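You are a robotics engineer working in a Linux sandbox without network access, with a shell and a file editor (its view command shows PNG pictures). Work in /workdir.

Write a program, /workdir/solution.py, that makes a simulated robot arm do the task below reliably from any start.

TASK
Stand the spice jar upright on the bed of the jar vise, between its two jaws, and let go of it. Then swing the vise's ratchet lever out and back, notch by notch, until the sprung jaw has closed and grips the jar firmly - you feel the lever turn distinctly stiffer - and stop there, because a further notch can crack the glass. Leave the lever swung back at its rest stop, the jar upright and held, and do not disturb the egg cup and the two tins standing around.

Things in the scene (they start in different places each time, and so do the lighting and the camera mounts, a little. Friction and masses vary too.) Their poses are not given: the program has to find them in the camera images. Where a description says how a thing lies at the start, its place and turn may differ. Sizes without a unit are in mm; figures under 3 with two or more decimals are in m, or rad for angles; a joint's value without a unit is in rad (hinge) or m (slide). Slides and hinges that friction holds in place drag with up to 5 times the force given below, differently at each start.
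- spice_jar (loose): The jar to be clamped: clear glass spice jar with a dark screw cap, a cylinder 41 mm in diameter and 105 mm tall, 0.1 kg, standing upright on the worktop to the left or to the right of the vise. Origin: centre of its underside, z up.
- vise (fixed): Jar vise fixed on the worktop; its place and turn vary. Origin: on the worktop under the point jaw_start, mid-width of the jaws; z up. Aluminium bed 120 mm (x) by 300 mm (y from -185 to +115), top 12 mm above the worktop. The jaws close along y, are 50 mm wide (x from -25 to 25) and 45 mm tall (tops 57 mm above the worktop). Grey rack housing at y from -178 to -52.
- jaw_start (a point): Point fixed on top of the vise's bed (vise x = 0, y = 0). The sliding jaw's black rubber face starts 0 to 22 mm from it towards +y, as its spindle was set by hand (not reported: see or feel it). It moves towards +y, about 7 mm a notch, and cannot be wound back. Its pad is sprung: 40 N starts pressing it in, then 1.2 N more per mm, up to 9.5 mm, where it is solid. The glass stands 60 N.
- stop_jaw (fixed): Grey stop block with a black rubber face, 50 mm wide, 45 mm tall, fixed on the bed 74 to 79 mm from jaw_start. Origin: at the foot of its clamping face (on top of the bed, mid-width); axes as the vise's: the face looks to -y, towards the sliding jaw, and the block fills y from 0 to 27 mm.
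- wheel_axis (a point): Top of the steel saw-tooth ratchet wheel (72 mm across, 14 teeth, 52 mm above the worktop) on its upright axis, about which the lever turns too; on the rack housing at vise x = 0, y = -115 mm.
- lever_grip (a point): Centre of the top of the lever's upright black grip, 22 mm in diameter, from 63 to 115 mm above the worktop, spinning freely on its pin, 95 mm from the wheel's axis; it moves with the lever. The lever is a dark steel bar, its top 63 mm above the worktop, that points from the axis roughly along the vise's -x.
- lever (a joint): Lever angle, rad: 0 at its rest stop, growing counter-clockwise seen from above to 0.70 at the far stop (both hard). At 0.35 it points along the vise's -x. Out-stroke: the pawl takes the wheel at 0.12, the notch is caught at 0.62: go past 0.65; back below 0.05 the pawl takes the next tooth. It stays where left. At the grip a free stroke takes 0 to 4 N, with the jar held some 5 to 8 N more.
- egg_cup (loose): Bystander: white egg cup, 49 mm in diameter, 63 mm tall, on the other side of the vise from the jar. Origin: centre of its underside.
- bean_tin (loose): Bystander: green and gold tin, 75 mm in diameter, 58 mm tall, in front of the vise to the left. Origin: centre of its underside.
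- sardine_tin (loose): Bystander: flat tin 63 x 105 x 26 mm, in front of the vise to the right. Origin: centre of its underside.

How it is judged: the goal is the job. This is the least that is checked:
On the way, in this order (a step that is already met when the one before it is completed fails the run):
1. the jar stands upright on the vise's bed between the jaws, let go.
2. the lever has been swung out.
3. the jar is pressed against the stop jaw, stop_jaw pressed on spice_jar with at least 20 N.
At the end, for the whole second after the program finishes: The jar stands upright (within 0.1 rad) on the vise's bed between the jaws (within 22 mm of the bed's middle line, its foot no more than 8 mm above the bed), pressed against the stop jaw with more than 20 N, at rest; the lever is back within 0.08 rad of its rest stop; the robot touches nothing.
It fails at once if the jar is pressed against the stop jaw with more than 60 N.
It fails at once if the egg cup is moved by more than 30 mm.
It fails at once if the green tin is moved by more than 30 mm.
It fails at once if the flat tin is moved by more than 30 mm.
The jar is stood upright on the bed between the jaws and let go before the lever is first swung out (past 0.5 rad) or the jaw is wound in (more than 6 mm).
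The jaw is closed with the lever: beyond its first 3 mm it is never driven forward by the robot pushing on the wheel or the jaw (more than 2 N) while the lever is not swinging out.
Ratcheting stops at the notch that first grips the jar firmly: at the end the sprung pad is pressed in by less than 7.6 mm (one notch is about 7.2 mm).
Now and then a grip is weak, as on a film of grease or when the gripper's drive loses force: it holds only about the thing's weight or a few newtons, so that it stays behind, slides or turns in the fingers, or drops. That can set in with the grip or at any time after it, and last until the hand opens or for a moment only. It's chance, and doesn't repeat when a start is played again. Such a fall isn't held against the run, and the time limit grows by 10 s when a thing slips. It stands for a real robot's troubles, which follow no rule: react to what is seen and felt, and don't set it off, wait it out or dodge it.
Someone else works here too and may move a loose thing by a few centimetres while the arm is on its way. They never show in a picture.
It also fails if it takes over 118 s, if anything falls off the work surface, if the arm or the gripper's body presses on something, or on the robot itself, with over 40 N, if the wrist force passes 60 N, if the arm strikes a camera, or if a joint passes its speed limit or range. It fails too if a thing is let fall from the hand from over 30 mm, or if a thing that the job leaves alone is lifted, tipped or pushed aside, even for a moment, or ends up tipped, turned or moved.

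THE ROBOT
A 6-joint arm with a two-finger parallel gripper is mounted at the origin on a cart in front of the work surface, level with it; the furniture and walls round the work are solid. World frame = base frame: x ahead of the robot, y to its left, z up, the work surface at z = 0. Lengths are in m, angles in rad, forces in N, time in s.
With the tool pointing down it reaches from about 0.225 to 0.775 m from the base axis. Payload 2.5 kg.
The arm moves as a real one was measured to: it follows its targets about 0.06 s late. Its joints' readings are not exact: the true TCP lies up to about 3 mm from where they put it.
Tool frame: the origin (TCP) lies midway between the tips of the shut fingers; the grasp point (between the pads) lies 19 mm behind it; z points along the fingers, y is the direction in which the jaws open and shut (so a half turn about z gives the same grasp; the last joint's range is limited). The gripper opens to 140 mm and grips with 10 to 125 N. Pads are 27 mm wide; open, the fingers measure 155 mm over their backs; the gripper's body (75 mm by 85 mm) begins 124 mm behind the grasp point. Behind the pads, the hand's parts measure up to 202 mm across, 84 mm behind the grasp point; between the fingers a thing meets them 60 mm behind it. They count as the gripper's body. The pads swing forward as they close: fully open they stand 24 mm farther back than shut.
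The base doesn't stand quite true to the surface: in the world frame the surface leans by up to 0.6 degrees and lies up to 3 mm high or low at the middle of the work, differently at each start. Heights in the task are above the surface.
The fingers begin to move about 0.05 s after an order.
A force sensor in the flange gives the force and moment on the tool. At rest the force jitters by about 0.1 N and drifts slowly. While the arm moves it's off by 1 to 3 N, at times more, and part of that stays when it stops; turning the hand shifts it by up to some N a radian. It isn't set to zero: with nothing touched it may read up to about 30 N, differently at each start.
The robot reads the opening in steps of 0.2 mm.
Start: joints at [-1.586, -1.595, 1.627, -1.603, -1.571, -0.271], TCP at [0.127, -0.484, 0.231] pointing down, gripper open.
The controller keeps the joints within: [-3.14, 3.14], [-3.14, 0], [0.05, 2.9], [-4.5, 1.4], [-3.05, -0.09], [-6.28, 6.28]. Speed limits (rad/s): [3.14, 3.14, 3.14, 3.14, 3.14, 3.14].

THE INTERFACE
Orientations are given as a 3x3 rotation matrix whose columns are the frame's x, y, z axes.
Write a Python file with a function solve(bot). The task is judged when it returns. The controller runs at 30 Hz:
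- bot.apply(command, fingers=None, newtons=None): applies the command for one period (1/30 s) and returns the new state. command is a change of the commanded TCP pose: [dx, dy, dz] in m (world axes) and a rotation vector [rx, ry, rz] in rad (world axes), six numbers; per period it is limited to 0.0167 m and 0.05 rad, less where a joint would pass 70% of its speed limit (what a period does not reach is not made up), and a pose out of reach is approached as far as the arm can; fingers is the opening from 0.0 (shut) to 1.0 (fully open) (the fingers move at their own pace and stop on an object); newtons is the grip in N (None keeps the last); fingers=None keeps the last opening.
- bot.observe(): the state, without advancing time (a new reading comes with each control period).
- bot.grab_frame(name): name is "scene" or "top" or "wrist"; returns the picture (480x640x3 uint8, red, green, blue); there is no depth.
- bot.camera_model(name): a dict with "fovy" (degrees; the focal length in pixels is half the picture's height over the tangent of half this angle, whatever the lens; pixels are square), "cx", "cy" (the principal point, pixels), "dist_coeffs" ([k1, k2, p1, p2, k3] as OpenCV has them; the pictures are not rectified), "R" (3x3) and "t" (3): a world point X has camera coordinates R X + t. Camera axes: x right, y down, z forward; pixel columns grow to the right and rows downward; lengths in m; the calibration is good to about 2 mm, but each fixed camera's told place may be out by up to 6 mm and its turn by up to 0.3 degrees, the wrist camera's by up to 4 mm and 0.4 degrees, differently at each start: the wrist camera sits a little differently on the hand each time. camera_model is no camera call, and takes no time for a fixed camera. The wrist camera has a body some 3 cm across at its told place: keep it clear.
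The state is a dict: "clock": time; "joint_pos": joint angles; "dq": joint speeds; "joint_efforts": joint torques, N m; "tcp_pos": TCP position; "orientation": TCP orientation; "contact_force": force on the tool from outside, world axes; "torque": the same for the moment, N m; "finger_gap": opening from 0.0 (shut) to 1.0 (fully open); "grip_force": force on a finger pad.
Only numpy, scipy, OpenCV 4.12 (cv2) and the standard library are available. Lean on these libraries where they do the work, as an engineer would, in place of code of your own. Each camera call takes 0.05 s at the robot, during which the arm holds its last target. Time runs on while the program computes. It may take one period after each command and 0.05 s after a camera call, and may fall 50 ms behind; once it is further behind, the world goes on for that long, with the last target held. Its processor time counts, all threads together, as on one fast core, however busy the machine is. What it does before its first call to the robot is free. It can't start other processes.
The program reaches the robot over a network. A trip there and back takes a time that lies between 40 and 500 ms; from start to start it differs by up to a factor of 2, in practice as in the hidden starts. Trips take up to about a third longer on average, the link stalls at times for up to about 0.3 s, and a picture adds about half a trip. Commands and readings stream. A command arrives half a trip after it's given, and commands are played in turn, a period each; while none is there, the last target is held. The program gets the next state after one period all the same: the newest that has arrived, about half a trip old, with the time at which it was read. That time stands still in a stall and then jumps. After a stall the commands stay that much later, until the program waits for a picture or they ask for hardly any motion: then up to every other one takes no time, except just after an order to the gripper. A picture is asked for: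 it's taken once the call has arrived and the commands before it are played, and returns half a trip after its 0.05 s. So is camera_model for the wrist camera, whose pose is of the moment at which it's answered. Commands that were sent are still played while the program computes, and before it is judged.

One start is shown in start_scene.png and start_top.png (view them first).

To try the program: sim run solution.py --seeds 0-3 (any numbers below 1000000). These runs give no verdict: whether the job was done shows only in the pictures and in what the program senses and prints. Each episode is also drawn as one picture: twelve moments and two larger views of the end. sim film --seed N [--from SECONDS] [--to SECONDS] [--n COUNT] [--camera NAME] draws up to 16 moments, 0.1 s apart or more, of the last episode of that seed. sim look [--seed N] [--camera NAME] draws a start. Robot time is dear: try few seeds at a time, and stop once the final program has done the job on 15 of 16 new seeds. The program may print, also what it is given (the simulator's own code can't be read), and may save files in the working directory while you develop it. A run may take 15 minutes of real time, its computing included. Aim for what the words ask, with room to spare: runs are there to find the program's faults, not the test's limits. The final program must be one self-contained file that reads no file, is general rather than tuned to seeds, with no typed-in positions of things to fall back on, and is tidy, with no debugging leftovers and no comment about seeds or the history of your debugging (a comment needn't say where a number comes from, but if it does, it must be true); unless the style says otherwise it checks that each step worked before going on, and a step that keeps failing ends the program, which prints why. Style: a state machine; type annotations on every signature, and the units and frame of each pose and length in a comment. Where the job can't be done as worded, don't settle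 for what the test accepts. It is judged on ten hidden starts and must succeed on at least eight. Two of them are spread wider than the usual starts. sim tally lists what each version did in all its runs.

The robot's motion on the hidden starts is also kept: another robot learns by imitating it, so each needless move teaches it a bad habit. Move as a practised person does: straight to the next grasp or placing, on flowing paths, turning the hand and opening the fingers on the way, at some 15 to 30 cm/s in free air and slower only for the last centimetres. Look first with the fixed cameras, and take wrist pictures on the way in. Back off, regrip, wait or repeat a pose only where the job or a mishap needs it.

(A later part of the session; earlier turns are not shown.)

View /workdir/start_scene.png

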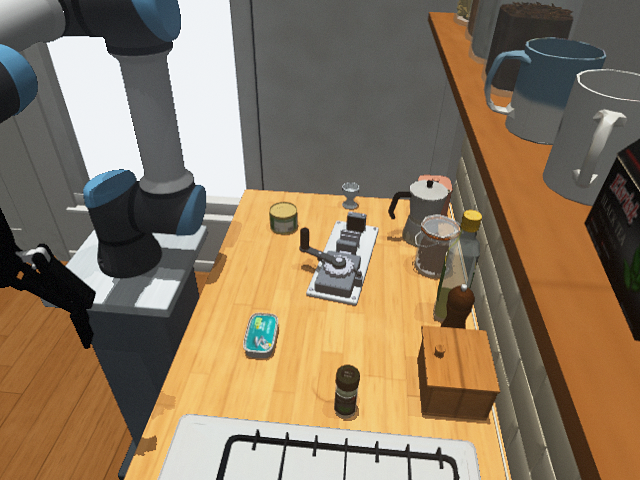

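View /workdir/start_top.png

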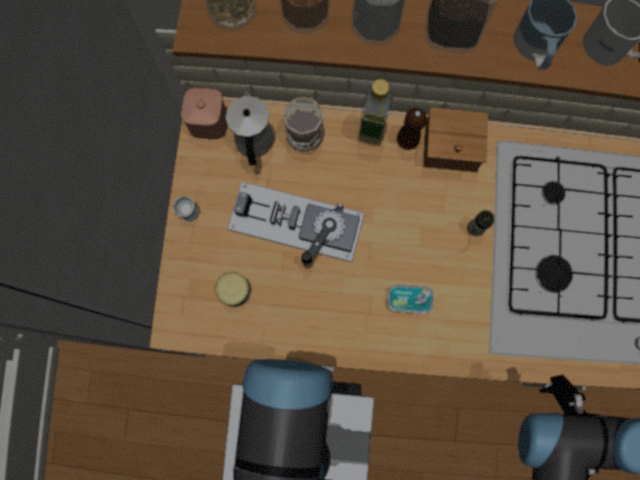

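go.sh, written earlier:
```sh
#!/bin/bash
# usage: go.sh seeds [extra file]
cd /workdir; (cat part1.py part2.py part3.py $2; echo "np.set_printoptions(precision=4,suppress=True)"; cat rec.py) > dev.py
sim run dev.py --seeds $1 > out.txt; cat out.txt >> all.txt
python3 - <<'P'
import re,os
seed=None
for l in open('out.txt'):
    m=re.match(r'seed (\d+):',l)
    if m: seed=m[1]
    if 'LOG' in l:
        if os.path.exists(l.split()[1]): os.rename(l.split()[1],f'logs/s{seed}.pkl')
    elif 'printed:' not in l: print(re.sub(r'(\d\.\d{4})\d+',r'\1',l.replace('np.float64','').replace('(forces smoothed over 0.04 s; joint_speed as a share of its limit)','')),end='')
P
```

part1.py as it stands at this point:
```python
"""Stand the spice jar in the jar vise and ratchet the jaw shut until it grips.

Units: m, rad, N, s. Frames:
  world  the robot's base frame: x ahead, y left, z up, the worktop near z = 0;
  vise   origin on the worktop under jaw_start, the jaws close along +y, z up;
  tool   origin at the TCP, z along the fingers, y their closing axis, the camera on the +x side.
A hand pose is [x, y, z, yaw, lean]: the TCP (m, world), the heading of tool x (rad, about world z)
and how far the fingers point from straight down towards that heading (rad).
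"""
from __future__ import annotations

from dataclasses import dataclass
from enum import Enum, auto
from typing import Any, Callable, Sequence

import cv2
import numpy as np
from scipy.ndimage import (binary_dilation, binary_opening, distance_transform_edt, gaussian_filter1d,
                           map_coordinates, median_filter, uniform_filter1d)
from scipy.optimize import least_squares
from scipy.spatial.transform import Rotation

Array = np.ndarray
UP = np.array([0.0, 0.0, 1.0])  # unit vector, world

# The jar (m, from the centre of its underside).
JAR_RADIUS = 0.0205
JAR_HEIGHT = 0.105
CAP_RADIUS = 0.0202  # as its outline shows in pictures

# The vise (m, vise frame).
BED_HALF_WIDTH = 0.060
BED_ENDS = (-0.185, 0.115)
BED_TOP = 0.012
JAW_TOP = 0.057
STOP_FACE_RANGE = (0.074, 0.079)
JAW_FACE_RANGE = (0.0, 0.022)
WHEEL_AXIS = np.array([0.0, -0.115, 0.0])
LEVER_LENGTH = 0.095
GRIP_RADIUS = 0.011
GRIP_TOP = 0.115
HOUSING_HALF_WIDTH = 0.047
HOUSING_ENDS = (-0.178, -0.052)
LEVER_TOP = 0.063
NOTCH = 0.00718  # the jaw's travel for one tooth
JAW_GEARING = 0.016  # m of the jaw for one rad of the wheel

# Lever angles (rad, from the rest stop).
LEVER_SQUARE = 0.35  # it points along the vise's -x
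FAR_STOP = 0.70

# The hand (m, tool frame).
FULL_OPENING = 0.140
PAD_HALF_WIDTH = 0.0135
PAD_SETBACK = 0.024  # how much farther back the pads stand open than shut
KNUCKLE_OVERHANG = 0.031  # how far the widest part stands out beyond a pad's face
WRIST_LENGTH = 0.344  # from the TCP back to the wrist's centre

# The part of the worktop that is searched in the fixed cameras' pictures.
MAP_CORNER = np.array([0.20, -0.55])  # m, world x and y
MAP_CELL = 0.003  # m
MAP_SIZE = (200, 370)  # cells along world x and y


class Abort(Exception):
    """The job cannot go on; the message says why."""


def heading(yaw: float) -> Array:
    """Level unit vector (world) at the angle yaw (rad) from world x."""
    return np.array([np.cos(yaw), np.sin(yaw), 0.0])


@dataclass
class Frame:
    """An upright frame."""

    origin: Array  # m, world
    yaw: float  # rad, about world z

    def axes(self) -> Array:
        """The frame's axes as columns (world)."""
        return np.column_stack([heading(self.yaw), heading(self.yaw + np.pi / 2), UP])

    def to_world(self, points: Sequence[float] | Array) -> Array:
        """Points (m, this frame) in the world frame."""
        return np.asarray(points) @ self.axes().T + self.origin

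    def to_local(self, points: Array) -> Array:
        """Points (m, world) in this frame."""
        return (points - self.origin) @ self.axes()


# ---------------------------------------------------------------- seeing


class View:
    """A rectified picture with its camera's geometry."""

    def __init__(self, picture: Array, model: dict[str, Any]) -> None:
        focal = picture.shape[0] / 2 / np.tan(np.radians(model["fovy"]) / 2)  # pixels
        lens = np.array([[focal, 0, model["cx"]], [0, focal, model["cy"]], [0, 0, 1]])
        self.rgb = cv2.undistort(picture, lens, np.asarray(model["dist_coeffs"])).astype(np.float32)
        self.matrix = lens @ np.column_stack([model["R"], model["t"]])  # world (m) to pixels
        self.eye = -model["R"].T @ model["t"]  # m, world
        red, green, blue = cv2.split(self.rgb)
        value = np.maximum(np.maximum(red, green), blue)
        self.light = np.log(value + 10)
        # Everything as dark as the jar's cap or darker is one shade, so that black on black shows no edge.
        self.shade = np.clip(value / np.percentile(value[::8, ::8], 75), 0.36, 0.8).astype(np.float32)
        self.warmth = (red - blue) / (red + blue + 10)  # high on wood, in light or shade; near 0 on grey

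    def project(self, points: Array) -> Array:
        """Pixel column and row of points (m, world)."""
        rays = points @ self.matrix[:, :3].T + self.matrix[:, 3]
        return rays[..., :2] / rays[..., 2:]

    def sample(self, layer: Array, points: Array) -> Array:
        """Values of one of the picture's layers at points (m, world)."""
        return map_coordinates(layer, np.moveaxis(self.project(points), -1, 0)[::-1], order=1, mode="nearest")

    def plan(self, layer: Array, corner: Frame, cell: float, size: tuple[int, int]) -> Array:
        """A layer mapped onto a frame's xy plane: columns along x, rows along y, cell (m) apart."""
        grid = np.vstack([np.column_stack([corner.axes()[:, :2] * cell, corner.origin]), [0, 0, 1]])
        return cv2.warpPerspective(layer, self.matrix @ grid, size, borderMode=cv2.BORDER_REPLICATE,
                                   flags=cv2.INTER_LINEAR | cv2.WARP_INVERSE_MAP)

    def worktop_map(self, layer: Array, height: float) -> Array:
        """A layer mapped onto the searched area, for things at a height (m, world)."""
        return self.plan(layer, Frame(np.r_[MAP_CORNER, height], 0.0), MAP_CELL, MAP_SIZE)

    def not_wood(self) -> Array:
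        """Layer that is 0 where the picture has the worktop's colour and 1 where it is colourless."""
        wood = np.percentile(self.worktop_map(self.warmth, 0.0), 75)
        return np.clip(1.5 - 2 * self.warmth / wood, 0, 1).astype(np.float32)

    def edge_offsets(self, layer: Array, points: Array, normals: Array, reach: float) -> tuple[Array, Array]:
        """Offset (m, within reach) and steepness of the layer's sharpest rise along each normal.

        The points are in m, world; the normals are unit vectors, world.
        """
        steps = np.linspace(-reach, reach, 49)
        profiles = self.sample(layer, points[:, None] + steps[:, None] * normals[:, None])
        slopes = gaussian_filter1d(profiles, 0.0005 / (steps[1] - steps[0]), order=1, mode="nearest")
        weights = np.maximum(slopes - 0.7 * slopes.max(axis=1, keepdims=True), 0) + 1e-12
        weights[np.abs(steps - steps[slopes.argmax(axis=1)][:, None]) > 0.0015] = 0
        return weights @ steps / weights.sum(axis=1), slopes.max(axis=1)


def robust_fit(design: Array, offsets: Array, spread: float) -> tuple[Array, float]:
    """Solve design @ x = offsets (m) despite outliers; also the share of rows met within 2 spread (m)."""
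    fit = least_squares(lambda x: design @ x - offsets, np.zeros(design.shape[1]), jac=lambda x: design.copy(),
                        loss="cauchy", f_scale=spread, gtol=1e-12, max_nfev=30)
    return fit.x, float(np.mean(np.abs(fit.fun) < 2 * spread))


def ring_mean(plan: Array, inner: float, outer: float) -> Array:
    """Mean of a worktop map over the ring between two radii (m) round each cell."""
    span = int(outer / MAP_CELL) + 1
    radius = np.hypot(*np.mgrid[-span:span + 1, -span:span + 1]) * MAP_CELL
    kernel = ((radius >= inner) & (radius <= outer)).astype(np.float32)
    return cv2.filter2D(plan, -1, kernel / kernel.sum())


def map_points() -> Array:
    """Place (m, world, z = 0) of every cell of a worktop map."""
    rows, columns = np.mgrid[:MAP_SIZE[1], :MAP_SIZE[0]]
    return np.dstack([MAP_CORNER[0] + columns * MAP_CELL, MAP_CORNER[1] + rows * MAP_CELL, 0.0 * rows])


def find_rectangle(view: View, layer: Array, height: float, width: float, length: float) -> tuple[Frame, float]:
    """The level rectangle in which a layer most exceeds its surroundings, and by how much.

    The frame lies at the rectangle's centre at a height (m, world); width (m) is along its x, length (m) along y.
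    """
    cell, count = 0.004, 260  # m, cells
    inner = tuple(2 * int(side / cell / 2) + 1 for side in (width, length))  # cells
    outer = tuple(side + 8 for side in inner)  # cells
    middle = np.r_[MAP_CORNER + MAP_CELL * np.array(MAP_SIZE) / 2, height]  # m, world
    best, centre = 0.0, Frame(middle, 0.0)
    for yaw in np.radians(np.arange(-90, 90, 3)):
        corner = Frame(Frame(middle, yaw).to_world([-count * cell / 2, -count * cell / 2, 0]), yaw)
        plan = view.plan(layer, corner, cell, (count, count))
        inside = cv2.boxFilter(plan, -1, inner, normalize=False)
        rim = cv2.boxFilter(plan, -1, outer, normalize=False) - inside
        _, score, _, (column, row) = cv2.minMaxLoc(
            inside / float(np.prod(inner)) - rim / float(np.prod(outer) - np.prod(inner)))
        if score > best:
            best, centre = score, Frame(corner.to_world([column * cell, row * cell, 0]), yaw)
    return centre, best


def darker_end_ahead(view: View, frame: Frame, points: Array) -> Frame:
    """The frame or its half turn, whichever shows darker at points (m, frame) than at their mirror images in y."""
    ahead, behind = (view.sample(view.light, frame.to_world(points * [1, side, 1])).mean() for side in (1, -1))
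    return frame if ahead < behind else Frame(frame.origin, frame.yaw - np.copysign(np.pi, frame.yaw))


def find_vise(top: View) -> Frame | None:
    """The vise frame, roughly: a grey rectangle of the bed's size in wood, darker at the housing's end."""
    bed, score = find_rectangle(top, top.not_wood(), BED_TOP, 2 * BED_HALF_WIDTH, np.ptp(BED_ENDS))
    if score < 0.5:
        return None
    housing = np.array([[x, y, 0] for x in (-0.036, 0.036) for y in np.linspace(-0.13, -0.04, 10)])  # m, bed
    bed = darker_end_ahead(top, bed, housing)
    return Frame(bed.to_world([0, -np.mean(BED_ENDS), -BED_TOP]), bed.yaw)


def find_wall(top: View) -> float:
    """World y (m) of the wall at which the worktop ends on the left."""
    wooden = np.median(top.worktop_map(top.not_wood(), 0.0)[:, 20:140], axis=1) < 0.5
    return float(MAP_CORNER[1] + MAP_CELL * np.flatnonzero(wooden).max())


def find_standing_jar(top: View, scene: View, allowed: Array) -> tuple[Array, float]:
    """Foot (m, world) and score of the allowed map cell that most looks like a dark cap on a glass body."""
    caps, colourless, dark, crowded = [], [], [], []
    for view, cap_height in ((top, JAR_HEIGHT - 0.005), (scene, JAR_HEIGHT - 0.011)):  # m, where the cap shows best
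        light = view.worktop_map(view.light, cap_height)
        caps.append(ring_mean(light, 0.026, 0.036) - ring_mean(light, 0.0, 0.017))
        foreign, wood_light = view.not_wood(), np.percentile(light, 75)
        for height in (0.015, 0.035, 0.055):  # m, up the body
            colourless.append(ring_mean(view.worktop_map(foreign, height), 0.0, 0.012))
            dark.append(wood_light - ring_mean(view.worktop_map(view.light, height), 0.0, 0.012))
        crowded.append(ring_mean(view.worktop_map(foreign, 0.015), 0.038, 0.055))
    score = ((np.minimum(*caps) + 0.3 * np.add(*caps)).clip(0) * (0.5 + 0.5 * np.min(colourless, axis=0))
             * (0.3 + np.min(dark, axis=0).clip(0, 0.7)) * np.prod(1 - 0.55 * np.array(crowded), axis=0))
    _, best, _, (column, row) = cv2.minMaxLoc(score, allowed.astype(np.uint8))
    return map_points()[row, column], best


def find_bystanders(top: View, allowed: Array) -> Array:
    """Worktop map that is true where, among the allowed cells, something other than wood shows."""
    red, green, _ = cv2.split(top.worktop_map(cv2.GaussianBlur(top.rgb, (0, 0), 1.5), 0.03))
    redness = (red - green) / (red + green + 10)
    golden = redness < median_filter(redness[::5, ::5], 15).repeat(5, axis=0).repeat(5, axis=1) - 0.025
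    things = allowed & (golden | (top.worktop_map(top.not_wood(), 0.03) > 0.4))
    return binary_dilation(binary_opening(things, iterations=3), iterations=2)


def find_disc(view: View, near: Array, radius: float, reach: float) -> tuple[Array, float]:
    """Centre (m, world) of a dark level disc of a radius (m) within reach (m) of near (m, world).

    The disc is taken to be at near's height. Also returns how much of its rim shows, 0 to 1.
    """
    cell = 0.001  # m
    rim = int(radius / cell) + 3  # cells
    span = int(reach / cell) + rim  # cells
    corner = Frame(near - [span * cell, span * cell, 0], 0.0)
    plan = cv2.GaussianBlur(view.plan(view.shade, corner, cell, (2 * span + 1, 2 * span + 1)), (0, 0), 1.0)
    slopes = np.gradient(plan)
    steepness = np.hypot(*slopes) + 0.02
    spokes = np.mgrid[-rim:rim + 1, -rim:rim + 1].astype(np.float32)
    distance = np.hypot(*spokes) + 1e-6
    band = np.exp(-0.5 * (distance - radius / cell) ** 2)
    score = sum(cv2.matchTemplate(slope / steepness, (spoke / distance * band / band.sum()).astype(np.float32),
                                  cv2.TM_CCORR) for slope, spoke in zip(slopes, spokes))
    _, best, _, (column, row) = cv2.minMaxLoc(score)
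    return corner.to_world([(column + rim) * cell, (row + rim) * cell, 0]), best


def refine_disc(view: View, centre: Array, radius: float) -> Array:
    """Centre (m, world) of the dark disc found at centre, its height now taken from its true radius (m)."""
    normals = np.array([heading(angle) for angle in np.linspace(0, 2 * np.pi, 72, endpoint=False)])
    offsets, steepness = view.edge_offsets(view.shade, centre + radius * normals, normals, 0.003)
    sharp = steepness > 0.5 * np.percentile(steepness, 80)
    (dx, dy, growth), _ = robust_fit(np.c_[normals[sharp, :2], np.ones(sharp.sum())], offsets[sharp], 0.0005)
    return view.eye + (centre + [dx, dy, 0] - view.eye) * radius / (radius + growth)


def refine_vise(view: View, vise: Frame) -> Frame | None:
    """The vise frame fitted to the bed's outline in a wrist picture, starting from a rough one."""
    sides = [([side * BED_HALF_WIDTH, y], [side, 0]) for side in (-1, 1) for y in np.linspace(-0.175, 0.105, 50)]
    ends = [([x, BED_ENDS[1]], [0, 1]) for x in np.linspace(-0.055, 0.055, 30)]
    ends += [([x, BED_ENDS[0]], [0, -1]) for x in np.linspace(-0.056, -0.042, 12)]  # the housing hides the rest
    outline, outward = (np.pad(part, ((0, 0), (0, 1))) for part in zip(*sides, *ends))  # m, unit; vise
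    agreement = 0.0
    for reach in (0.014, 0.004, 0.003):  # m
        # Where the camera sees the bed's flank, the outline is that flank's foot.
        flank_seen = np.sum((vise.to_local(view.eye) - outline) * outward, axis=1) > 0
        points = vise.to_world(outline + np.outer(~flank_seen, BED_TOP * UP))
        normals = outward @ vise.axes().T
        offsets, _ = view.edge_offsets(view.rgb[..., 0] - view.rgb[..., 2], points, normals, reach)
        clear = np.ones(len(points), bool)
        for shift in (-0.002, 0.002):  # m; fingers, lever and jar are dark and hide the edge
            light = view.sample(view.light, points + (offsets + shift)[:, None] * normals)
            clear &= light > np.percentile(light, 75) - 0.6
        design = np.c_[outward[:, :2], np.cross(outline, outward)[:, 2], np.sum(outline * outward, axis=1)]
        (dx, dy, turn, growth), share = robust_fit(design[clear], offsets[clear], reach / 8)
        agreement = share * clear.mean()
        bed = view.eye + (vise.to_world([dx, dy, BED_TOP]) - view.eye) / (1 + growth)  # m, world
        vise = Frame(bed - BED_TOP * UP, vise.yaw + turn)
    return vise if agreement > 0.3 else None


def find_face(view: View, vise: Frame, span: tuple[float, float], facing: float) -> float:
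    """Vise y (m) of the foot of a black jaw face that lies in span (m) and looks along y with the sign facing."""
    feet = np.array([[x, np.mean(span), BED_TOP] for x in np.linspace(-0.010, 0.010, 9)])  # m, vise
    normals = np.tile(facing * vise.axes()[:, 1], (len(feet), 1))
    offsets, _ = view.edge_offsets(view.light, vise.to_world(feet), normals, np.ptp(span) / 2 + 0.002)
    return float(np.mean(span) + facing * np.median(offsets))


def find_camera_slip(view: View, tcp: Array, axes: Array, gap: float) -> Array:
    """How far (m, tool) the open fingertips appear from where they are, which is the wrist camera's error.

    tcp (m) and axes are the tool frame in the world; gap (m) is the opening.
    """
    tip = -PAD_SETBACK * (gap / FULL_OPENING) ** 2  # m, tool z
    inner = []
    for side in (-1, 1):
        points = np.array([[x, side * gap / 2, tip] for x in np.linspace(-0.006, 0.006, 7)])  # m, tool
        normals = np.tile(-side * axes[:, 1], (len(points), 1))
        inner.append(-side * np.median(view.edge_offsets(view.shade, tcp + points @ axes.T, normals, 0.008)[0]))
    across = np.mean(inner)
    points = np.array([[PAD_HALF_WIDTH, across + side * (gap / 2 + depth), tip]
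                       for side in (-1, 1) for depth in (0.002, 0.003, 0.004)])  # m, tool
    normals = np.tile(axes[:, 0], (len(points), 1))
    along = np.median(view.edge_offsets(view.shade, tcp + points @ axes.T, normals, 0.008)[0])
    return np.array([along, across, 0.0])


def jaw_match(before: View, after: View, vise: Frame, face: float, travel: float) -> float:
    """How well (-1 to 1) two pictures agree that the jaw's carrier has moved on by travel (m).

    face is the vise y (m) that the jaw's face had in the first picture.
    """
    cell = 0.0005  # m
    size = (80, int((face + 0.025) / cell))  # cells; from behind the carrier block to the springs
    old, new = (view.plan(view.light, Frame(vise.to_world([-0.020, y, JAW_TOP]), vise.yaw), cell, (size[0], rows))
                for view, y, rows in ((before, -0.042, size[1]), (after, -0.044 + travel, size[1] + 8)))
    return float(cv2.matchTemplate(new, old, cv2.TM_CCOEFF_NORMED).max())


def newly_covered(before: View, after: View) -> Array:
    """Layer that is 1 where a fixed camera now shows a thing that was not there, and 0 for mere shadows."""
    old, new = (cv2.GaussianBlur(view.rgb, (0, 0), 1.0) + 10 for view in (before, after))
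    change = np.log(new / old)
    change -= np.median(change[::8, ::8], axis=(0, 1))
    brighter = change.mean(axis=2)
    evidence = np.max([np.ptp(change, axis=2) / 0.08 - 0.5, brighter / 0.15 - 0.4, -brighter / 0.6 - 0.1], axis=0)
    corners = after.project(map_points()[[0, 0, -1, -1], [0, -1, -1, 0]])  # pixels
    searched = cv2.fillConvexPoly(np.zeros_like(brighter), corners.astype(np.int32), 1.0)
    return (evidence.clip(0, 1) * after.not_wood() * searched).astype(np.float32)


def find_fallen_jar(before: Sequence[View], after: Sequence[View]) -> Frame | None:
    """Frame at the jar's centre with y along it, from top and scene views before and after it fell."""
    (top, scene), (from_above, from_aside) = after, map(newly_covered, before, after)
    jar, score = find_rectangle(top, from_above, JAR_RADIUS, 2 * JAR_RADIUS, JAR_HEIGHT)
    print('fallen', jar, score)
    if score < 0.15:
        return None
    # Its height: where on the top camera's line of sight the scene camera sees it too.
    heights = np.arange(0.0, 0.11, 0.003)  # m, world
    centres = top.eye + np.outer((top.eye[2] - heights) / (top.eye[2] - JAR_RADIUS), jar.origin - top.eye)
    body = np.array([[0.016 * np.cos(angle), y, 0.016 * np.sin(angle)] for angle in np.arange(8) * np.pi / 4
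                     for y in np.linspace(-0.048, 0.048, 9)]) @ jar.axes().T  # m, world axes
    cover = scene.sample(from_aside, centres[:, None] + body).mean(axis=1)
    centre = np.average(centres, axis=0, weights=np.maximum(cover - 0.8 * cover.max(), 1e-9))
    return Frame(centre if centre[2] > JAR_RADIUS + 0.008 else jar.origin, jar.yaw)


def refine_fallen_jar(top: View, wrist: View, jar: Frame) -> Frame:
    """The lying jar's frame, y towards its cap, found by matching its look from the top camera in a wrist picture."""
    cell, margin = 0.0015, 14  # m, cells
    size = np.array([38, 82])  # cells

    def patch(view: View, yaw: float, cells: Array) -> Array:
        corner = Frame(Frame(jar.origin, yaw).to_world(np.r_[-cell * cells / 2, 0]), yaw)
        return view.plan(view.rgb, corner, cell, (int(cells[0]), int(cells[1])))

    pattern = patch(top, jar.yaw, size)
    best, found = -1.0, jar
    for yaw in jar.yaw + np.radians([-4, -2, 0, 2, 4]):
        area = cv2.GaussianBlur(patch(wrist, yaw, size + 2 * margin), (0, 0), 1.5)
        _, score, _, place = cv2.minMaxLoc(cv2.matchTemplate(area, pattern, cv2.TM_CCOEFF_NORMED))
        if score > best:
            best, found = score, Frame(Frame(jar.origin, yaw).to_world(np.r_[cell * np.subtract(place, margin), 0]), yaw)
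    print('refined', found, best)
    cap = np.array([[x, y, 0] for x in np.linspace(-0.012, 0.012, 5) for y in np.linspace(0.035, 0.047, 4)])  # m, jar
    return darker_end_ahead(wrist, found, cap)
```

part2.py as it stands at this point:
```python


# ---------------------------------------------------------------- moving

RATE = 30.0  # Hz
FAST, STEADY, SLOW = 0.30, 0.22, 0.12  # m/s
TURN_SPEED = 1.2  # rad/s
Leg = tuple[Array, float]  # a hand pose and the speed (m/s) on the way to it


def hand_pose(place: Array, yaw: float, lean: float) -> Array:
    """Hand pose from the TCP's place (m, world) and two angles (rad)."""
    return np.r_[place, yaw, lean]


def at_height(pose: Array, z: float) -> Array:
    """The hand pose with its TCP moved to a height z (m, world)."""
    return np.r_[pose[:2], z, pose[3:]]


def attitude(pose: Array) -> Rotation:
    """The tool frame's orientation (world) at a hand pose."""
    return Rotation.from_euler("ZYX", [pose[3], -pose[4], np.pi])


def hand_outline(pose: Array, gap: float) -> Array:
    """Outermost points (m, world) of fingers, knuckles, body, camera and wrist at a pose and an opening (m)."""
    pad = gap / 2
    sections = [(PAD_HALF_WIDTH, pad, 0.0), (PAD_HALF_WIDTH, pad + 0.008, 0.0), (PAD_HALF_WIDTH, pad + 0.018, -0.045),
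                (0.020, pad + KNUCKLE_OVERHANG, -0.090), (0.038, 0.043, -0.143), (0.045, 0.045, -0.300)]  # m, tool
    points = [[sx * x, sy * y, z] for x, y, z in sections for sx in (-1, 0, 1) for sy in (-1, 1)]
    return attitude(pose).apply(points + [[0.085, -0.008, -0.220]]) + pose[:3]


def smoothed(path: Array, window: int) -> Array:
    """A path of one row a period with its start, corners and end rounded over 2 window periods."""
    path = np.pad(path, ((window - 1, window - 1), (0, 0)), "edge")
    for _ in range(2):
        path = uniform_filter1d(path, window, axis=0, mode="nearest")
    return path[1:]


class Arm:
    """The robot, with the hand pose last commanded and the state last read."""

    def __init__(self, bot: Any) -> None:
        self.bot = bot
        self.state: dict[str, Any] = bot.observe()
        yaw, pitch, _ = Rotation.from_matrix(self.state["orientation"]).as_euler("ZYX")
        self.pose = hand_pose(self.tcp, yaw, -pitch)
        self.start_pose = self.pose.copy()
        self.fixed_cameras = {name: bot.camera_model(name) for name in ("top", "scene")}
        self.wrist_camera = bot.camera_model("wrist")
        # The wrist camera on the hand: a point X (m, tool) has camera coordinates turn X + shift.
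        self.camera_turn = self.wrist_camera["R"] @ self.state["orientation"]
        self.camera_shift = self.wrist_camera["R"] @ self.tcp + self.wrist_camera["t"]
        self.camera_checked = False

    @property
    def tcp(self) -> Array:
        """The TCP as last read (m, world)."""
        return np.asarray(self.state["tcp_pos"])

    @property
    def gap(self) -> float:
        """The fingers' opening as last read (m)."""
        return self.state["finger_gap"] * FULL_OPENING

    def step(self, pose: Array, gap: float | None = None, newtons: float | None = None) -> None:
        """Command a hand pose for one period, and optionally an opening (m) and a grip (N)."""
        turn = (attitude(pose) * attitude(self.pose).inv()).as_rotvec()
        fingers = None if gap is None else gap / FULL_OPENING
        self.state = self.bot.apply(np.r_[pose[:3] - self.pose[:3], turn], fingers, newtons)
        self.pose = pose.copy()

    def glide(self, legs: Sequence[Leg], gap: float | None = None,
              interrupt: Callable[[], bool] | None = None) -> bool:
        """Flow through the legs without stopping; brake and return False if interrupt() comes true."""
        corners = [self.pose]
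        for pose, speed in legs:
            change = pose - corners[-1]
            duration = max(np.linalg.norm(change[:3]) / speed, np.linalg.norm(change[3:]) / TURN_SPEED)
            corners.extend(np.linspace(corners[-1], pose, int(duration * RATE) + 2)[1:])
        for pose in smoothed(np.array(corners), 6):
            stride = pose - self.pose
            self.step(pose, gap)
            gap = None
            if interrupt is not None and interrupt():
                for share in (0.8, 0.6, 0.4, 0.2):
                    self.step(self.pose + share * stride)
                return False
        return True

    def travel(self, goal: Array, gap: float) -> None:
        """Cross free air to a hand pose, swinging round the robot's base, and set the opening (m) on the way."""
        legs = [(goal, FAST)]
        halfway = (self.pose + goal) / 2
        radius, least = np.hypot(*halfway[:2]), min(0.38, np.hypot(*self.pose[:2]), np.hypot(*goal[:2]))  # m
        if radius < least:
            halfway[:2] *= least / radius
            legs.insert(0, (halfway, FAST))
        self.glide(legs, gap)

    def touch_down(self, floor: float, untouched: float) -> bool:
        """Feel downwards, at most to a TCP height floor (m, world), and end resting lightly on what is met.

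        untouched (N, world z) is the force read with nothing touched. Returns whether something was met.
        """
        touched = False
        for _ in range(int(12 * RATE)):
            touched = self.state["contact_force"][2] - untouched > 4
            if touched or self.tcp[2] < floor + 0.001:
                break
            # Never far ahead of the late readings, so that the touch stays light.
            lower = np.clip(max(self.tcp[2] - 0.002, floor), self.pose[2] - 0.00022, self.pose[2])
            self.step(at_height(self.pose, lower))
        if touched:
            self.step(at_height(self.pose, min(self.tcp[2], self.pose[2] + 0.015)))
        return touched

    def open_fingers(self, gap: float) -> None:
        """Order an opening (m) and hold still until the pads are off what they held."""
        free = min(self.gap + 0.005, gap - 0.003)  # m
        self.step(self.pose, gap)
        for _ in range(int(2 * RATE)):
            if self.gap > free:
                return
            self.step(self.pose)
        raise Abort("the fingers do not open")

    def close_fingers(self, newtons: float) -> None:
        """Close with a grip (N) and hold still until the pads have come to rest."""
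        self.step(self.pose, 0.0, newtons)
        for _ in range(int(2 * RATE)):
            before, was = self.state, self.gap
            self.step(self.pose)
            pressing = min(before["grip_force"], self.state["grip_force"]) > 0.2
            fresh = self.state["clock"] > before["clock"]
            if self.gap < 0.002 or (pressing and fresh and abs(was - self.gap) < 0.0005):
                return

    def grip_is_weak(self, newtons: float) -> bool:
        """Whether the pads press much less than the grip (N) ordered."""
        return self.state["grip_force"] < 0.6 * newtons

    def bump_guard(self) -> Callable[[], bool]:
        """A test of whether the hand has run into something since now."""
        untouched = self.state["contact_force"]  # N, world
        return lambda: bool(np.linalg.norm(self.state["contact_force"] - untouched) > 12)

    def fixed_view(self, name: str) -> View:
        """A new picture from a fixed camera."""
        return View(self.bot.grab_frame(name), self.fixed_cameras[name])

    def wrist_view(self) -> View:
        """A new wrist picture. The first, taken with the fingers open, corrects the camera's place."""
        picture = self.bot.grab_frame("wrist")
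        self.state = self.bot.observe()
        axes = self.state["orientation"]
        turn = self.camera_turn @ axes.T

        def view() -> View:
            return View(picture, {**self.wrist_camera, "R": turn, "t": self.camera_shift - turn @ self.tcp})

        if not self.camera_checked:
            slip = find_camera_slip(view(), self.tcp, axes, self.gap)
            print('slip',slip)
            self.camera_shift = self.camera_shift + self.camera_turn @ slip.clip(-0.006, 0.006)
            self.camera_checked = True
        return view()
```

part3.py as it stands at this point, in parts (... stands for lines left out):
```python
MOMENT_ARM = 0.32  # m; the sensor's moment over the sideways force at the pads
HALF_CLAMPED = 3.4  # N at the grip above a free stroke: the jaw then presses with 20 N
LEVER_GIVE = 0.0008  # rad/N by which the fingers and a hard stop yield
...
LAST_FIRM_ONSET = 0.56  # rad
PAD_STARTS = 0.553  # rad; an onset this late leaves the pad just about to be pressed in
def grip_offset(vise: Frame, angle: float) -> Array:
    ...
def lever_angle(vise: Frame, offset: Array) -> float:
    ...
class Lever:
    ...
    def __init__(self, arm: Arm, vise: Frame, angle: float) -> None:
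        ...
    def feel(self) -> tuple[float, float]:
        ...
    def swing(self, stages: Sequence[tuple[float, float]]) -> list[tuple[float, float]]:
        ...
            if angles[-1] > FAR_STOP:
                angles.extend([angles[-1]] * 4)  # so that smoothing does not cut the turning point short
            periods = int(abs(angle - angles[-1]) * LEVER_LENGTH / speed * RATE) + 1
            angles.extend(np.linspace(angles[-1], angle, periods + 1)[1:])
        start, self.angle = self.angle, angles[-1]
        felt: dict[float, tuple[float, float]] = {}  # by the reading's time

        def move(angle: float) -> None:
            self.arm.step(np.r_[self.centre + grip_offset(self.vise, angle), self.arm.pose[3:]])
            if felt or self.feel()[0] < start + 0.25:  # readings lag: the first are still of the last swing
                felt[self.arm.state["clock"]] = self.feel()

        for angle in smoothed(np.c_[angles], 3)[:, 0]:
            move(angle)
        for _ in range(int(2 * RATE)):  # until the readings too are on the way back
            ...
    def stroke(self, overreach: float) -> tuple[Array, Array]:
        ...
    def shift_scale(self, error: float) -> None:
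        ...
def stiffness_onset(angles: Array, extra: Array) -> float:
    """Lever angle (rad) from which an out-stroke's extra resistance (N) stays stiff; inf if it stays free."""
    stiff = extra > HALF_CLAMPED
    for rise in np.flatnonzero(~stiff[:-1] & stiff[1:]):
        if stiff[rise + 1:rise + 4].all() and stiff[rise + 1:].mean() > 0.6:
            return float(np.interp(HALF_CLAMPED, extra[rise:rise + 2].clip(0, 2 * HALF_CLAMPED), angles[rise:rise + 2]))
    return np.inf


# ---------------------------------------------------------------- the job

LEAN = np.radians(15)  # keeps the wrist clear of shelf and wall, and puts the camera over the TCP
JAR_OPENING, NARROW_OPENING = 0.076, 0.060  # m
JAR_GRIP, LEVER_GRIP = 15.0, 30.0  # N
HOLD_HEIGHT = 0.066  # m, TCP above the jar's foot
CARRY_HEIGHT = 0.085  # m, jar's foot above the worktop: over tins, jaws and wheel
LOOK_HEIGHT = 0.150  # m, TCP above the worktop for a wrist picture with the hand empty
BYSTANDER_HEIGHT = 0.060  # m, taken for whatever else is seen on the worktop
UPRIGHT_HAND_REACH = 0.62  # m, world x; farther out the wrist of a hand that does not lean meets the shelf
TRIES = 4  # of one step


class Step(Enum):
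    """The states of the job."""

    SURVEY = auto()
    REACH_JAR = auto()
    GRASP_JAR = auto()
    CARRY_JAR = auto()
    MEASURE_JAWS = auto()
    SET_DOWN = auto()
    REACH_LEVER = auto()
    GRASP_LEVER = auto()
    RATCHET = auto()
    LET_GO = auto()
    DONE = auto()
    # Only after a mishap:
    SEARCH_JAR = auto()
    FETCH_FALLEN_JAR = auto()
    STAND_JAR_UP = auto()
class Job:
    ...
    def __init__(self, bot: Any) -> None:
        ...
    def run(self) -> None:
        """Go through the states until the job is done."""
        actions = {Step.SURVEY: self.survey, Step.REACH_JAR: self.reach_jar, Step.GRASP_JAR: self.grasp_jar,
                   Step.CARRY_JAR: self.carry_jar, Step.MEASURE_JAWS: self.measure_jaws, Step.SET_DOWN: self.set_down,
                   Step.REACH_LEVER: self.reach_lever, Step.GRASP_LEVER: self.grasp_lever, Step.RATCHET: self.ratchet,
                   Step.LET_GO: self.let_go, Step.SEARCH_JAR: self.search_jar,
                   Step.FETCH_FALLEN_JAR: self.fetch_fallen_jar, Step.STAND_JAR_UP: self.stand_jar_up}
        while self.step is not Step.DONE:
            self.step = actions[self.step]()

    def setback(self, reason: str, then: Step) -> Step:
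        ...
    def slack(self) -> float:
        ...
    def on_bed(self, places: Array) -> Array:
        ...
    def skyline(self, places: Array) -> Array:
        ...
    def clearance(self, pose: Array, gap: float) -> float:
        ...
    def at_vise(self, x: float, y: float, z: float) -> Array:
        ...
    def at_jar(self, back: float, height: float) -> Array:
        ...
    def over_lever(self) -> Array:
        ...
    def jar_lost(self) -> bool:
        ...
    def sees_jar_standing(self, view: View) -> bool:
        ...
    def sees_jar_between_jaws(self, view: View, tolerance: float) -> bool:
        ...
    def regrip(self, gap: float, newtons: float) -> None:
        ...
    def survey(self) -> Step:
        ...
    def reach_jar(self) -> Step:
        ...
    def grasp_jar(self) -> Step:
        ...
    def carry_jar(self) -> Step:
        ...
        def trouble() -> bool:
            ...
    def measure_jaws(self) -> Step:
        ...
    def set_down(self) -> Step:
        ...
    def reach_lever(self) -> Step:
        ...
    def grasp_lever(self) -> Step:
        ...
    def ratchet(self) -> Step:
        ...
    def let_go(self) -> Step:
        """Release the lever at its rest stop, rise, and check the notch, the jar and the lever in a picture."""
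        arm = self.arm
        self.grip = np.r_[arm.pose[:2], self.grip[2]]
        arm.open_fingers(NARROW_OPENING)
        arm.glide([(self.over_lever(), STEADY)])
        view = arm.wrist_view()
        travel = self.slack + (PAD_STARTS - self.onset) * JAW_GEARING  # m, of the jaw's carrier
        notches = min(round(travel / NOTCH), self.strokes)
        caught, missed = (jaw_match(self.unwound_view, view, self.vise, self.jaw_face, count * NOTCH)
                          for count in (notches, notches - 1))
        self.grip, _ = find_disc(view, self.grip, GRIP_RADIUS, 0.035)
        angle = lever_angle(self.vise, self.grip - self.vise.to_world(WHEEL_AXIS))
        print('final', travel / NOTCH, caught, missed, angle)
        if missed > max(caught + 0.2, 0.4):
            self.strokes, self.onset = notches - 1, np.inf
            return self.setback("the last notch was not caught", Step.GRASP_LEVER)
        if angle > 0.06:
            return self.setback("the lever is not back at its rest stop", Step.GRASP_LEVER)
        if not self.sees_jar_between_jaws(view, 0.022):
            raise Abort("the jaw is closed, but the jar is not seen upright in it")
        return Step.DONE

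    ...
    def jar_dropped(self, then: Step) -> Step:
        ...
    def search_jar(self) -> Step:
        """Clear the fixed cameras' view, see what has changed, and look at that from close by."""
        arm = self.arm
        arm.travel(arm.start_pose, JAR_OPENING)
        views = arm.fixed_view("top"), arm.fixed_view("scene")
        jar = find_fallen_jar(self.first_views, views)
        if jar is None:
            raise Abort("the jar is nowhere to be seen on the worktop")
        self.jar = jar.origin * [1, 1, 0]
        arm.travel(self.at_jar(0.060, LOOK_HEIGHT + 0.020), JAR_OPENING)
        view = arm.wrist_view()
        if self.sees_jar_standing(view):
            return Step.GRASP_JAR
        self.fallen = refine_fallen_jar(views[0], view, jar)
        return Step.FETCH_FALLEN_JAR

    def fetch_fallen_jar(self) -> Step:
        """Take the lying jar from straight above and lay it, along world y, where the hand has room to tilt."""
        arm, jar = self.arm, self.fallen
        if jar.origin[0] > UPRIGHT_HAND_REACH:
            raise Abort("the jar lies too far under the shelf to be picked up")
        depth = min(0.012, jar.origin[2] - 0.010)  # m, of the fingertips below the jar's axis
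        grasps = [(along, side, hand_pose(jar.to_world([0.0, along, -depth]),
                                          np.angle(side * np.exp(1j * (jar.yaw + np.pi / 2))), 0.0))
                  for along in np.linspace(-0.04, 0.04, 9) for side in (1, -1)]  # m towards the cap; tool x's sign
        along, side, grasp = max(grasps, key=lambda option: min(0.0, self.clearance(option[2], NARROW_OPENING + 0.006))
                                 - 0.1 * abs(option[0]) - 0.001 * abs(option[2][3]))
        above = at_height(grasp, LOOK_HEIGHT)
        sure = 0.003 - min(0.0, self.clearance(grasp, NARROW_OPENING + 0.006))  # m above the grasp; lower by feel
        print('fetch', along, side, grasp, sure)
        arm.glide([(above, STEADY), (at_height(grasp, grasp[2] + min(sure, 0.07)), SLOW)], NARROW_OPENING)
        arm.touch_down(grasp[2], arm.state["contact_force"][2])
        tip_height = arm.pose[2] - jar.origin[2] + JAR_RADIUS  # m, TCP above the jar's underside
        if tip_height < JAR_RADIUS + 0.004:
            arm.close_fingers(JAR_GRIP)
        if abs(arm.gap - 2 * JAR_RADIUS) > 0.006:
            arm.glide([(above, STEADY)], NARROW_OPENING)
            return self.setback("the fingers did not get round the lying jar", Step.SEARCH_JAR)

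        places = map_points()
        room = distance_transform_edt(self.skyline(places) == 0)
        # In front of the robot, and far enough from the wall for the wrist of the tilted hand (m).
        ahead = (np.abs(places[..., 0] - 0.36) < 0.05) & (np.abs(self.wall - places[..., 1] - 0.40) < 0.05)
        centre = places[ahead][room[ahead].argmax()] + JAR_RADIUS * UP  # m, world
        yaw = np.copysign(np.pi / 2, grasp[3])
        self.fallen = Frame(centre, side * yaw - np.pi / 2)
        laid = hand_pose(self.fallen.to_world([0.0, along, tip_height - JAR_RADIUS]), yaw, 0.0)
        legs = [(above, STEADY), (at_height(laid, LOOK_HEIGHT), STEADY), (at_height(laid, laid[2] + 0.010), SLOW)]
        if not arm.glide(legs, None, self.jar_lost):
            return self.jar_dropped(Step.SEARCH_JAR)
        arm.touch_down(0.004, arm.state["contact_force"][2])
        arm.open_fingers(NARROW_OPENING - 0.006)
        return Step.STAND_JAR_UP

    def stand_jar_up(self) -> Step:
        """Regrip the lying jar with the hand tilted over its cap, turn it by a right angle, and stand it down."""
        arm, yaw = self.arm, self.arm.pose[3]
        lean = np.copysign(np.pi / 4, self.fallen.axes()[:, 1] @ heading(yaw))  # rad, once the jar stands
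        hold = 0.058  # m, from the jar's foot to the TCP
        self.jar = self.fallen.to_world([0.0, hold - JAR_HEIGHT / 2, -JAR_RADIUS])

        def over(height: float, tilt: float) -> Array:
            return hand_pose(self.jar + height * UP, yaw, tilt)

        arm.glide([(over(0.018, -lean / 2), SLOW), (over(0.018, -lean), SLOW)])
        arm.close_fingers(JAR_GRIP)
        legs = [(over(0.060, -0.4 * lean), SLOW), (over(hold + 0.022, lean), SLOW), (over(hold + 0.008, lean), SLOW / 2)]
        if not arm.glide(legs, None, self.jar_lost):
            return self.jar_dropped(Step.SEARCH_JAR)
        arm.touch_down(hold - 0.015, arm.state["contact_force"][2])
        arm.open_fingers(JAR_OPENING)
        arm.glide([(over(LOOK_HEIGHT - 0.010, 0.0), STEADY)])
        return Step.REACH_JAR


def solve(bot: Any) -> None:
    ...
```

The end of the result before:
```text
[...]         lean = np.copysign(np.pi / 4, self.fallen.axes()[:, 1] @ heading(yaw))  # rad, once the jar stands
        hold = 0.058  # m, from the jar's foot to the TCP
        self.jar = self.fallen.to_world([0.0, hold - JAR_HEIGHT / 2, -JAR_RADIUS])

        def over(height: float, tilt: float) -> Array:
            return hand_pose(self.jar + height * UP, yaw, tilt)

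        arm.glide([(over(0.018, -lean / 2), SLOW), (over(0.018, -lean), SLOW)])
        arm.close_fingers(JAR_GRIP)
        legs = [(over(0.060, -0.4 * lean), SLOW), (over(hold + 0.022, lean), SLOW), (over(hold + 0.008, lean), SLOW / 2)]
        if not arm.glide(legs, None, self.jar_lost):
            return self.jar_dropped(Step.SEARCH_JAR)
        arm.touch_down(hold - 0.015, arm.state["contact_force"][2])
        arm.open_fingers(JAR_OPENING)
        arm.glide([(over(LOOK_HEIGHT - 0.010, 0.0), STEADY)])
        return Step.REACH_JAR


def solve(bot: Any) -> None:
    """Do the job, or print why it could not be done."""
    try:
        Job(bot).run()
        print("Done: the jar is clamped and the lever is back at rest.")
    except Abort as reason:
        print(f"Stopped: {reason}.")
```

```bash
cd /workdir; python3 - <<'E'
def rep(s,a,b):
    assert a in s,a
    return s.replace(a,b)
s=open('part1.py').read()
s=rep(s,'''            best, found = score, Frame(Frame(jar.origin, yaw).to_world(np.r_[cell * np.subtract(place, margin), 0]), yaw)
''','''            shift = np.r_[cell * np.subtract(place, margin), 0]  # m, jar
            best, found = score, Frame(Frame(jar.origin, yaw).to_world(shift), yaw)
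''')
open('part1.py','w').write(s)
s=open('part2.py').read()
s=rep(s,"untouched: float) -> bool:","untouched: float) -> None:")
s=rep(s," Returns whether something was met.","")
a=s.index("        touched = False\n"); b=s.index("    def open_fingers")
s=s[:a]+'''        for _ in range(int(12 * RATE)):
            if self.state["contact_force"][2] - untouched > 4:  # N
                self.step(at_height(self.pose, min(self.tcp[2], self.pose[2] + 0.015)))
                return
            if self.tcp[2] < floor + 0.001:
                return
            # Never more than 2 mm ahead of the late readings, so that the touch stays light.
            lower = np.clip(max(self.tcp[2] - 0.002, floor), self.pose[2] - TOUCH_SPEED / RATE, self.pose[2])
            self.step(at_height(self.pose, lower))

'''+s[b:]
s=rep(s,"TURN_SPEED = 1.2","TOUCH_SPEED = 0.0066  # m/s\nTURN_SPEED = 1.2")
s=rep(s,'''untouched) > 12)''','''untouched) > 12)  # N''')
open('part2.py','w').write(s)
s=open('part3.py').read()
s=rep(s,"    FETCH_FALLEN_JAR = auto()\n","    GRASP_FALLEN_JAR = auto()\n    MOVE_FALLEN_JAR = auto()\n")
s=rep(s,"Step.FETCH_FALLEN_JAR: self.fetch_fallen_jar, Step.STAND_JAR_UP","Step.GRASP_FALLEN_JAR: self.grasp_fallen_jar, Step.MOVE_FALLEN_JAR: self.move_fallen_jar,\n                   Step.STAND_JAR_UP")
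s=rep(s,"return Step.FETCH_FALLEN_JAR","return Step.GRASP_FALLEN_JAR")
a=s.index("    def fetch_fallen_jar"); b=s.index("    def stand_jar_up")
s=s[:a]+'''    def grasp_fallen_jar(self) -> Step:
        """Take the lying jar from straight above, as near its middle as the fingers have room."""
        arm, jar = self.arm, self.fallen
        if jar.origin[0] > UPRIGHT_HAND_REACH:
            raise Abort("the jar lies too far under the shelf to be picked up")
        depth = min(0.012, jar.origin[2] - 0.010)  # m, of the fingertips below the jar's axis

        def shortfall(pose: Array) -> float:
            """By how much (m) the open hand lacks room at a pose."""
            return max(0.0, -self.clearance(pose, NARROW_OPENING + 0.006))

        def cost(pose: Array) -> float:
            return shortfall(pose) + 0.1 * abs(jar.to_local(pose[:3])[1]) + 0.001 * abs(pose[3])

        yaws = np.angle(np.exp(1j * (jar.yaw + np.array([-0.5, 0.5]) * np.pi)))  # rad, tool x along the jar
        grasp = min((hand_pose(jar.to_world([0.0, along, -depth]), yaw, 0.0)
                     for along in np.linspace(-0.04, 0.04, 9) for yaw in yaws), key=cost)
        above = at_height(grasp, LOOK_HEIGHT)
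        clear = at_height(grasp, grasp[2] + min(shortfall(grasp) + 0.003, 0.07))  # from here on by feel
        arm.glide([(above, STEADY), (clear, SLOW)], NARROW_OPENING)
        arm.touch_down(grasp[2], arm.state["contact_force"][2])
        if arm.pose[2] < jar.origin[2] + 0.004:
            arm.close_fingers(JAR_GRIP)
        if abs(arm.gap - 2 * JAR_RADIUS) > 0.006:
            arm.glide([(above, STEADY)], NARROW_OPENING)
            return self.setback("the fingers did not get round the lying jar", Step.SEARCH_JAR)
        return Step.MOVE_FALLEN_JAR

    def move_fallen_jar(self) -> Step:
        """Lay the jar down along world y where the hand has room to tilt, and keep it caged between the fingers."""
        arm = self.arm
        places = map_points()
        room = distance_transform_edt(self.skyline(places) == 0)  # cells
        # In front of the robot, and far enough from the wall for the wrist of the tilted hand (m, world).
        ahead = (np.abs(places[..., 0] - 0.36) < 0.05) & (np.abs(self.wall - places[..., 1] - 0.40) < 0.05)
        centre = places[ahead][room[ahead].argmax()] + JAR_RADIUS * UP  # m, world
        held_at = self.fallen.to_local(arm.pose[:3])  # m, jar
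        yaw = np.copysign(np.pi / 2, arm.pose[3])
        self.fallen = Frame(centre, self.fallen.yaw + yaw - arm.pose[3])
        laid = hand_pose(self.fallen.to_world(held_at), yaw, 0.0)
        legs = [(at_height(arm.pose, LOOK_HEIGHT), STEADY), (at_height(laid, LOOK_HEIGHT), STEADY),
                (at_height(laid, laid[2] + 0.010), SLOW)]
        if not arm.glide(legs, None, self.jar_lost):
            return self.jar_dropped(Step.SEARCH_JAR)
        arm.touch_down(0.004, arm.state["contact_force"][2])
        arm.open_fingers(NARROW_OPENING - 0.006)
        return Step.STAND_JAR_UP

'''+s[b:]
s=rep(s,'''        def over(height: float, tilt: float) -> Array:
''','''        def over(height: float, tilt: float) -> Array:
            """Hand pose with the TCP at a height (m) over where the jar will stand, at a lean (rad)."""
''')
s=rep(s,"(over(hold + 0.022, lean), SLOW), (over","(over(hold + 0.022, lean), SLOW),\n                (over")
s=rep(s,'''        self.grip, _ = find_disc(view, self.grip, GRIP_RADIUS, 0.035)
''','''        grip, rim = find_disc(view, self.grip, GRIP_RADIUS, 0.035)
        if rim > 0.35:
            self.grip = grip
''')
s=rep(s,"        def move(angle: float) -> None:\n",'        def move(angle: float) -> None:\n            """Command a lever angle (rad) for one period and note what is felt."""\n')
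open('part3.py','w').write(s)
E
cat > inj3.py <<'E'

_st=Lever.stroke; _n=[0]; _mode=[None]
_sv=Job.survey
def _s2(self):
    r=_sv(self); _mode[0]='short' if self.jar[1]>0 else 'open' if self.jar[1]>-.3 else None; return r
Job.survey=_s2
def _s(self,over):
    _n[0]+=1
    if _mode[0]=='short' and _n[0]==5: print('INJECT short'); return _st(self,-.06)
    if _mode[0]=='open' and _n[0]==2:
        print('INJECT open'); real=self.arm.bot.apply; k=[0]
        def ap(c,f=None,N=None):
            k[0]+=1
            return real(c,.045/.14 if k[0]==10 else f,N)
        self.arm.bot.apply=ap
    return _st(self,over)
Lever.stroke=_s
E
(cat inj.py; echo "MODES=lambda j: ('topple',-.04,-.03,1.2,.6) if j.jar[1]<-.3 else ('drop',9999)"; cat inj3.py) > inj2.py; ./go.sh 6 inj2.py; ./go.sh 9 inj2.py;  ./go.sh 12 inj2.py
```

```text
seed 6: ran (61.48 s, 0.41 s of it while the program computed)
  peaks : {'wrist_N': 33.61, 'joint_speed': 0.55}
    survey Frame(origin=array([ 0.5473, -0.0105,  0.    ]), yaw=(-0.0523)) 0.359 [ 0.506 -0.31   0.   ] 0.7428
    slip [-0.0014  0.001   0.    ]
    see [ 0.5116 -0.3118  0.109 ] 0.7828
    INJECT ('topple', -0.04, -0.03, 1.2, 0.6)
    8.2 s, CARRY_JAR: the jar slipped out of the fingers
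    see [ 0.4267 -0.3904  0.0886] 0.3357
    10.2 s, REACH_JAR: the jar does not stand where it was expected
    fallen Frame(origin=array([ 0.4518, -0.3589,  0.0205]), yaw=(-0.4188)) 0.7667
    see [ 0.435  -0.3746  0.0891] 0.3369
    refined Frame(origin=array([ 0.4527, -0.3527,  0.0205]), yaw=(-0.3839)) 0.9220
    18.3 s, GRASP_FALLEN_JAR: the fingers did not get round the lying jar
    fallen Frame(origin=array([ 0.4518, -0.3589,  0.0205]), yaw=(-0.4188)) 0.7655
    see [ 0.4351 -0.3746  0.0889] 0.3373
    refined Frame(origin=array([ 0.4527, -0.3527,  0.0205]), yaw=(-0.3839)) 0.9244
    see [0.3114 0.0076 0.1101] 0.7839
    held [ 0.0009 -0.0002 -0.0634] 0.5322 Frame(origin=array([ 0.5466, -0.0078, -0.0001]), yaw=(-0.0595)) 0.0777 0.0009
    down 0.0771 0.0752
    between 0.0009 -0.0059 0.5521
    grip 0.7439 0.0962
    a0 0.0505
    Notch 1: free
    stroke 1 onset inf reach 0.713 end extra [ 0.1 -0.2  1. ] gap 0.0203 33
    scale -0.0123 False 3.7605
    Notch 2: free
    stroke 2 onset 0.705 reach 0.708 end extra [0.1 3.7 6.2] gap 0.0203 33
    scale -0.0031 True 3.7605
    Notch 3: free
    stroke 3 onset inf reach 0.703 end extra [0.1 0.1 3. ] gap 0.0203 33
    Notch 4: free
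    stroke 4 onset inf reach 0.703 end extra [0.4 0.2 3.2] gap 0.0203 33
    Notch 5: stiff from 0.496 rad
    stroke 5 onset 0.496 reach 0.698 end extra [6.5 7.  5.8] gap 0.0203 33
    final 5.1243 0.8566 -0.3272 0.0065
    between 0.0014 0.0031 0.5536
    Done: the jar is clamped and the lever is back at rest.
seed 6 drawn, picture: /workdir/pics/film_53_6.png
1 run
seed 9: ran (27.25 s, 0.11 s of it while the program computed)
  peaks : {'wrist_N': 28.99, 'joint_speed': 0.3}; upsets: ['spice_jar was moved 22 mm at 3.8 s']
    survey Frame(origin=array([0.522 , 0.0196, 0.    ]), yaw=(0.1570)) 0.362 [0.467 0.299 0.   ] 1.4033
    slip [-0.0003  0.0017  0.    ]
    see [0.4457 0.2963 0.0981] 0.7391
    INJECT ('drop', 9999)
    held [-0.0022 -0.0003 -0.0701] 0.4651 Frame(origin=array([ 0.5145,  0.0173, -0.0027]), yaw=(0.1419)) 0.0775 0.0027
    down 0.0784 0.0794
    between -0.0001 -0.0079 0.4860
    grip 0.6966 0.0954
    a0 0.0329
    Notch 1: free
    stroke 1 onset 0.689 reach 0.696 end extra [14.9 19.8 20.2] gap 0.0203 32
    scale 0.0150 True 2.8746
    Notch 2: free
    stroke 2 onset 0.698 reach 0.701 end extra [ 1.1  9.3 10.1] gap 0.0203 33
    Notch 3: free
    stroke 3 onset 0.699 reach 0.701 end extra [ 1.1  9.2 10.3] gap 0.0203 33
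    Notch 4: free
    stroke 4 onset 0.698 reach 0.701 end extra [ 1.   9.3 10.1] gap 0.0203 33
    INJECT short
    20.6 s, RATCHET: the lever lagged behind the hand and fell short of the notch
    grip 0.6908 0.0954
    a0 -0.0147
    Notch 5: stiff from 0.411 rad
    stroke 5 onset 0.411 reach 0.695 end extra [ 7.2 12.9 19.2] gap 0.0203 33
    final 5.0225 0.7539 -0.3277 -5.6729e-06
    between 0.0014 0.0028 0.4977
    Done: the jar is clamped and the lever is back at rest.
seed 9 drawn, picture: /workdir/pics/film_54_9.png
1 run
seed 12: ran (23.63 s, 0.11 s of it while the program computed)
  peaks : {'wrist_N': 20.16, 'joint_speed': 0.27}
    survey Frame(origin=array([0.5221, 0.0167, 0.    ]), yaw=(-0.1570)) 0.362 [ 0.548 -0.247  0.   ] 1.3614
    slip [ 0.0002 -0.0004  0.    ]
    see [ 0.5506 -0.2483  0.1082] 0.7912
    INJECT ('drop', 9999)
    held [-0.0004  0.0002 -0.0641] 0.5066 Frame(origin=array([0.5225, 0.0147, 0.0006]), yaw=(-0.1394)) 0.0757 0.0177
    down 0.0763 0.0767
    between -3.2866e-17 -0.0070 0.5551
    grip 0.7252 0.0963
    a0 0.0653
    Notch 1: free
    stroke 1 onset inf reach 0.716 end extra [-0.7 -0.7 -0.7] gap 0.0203 34
    scale -0.0164 False 3.7112
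    INJECT open
    15.1 s, RATCHET: the lever lagged behind the hand and fell short of the notch
    grip 0.7027 0.0963
    a0 0.1194
    Notch 2: free
    stroke 2 onset inf reach 0.715 end extra [1.4 1.8 1.3] gap 0.0203 33
    scale -0.0144 False 3.7112
    Notch 3: stiff from 0.259 rad
    stroke 3 onset 0.259 reach 0.706 end extra [7.  6.8 7.2] gap 0.0203 33
    final 3.0248 0.7614 0.0627 0.0068
    between 0.0010 0.0002 0.5505
    Done: the jar is clamped and the lever is back at rest.
seed 12 drawn, picture: /workdir/pics/film_55_12.png
1 run
```

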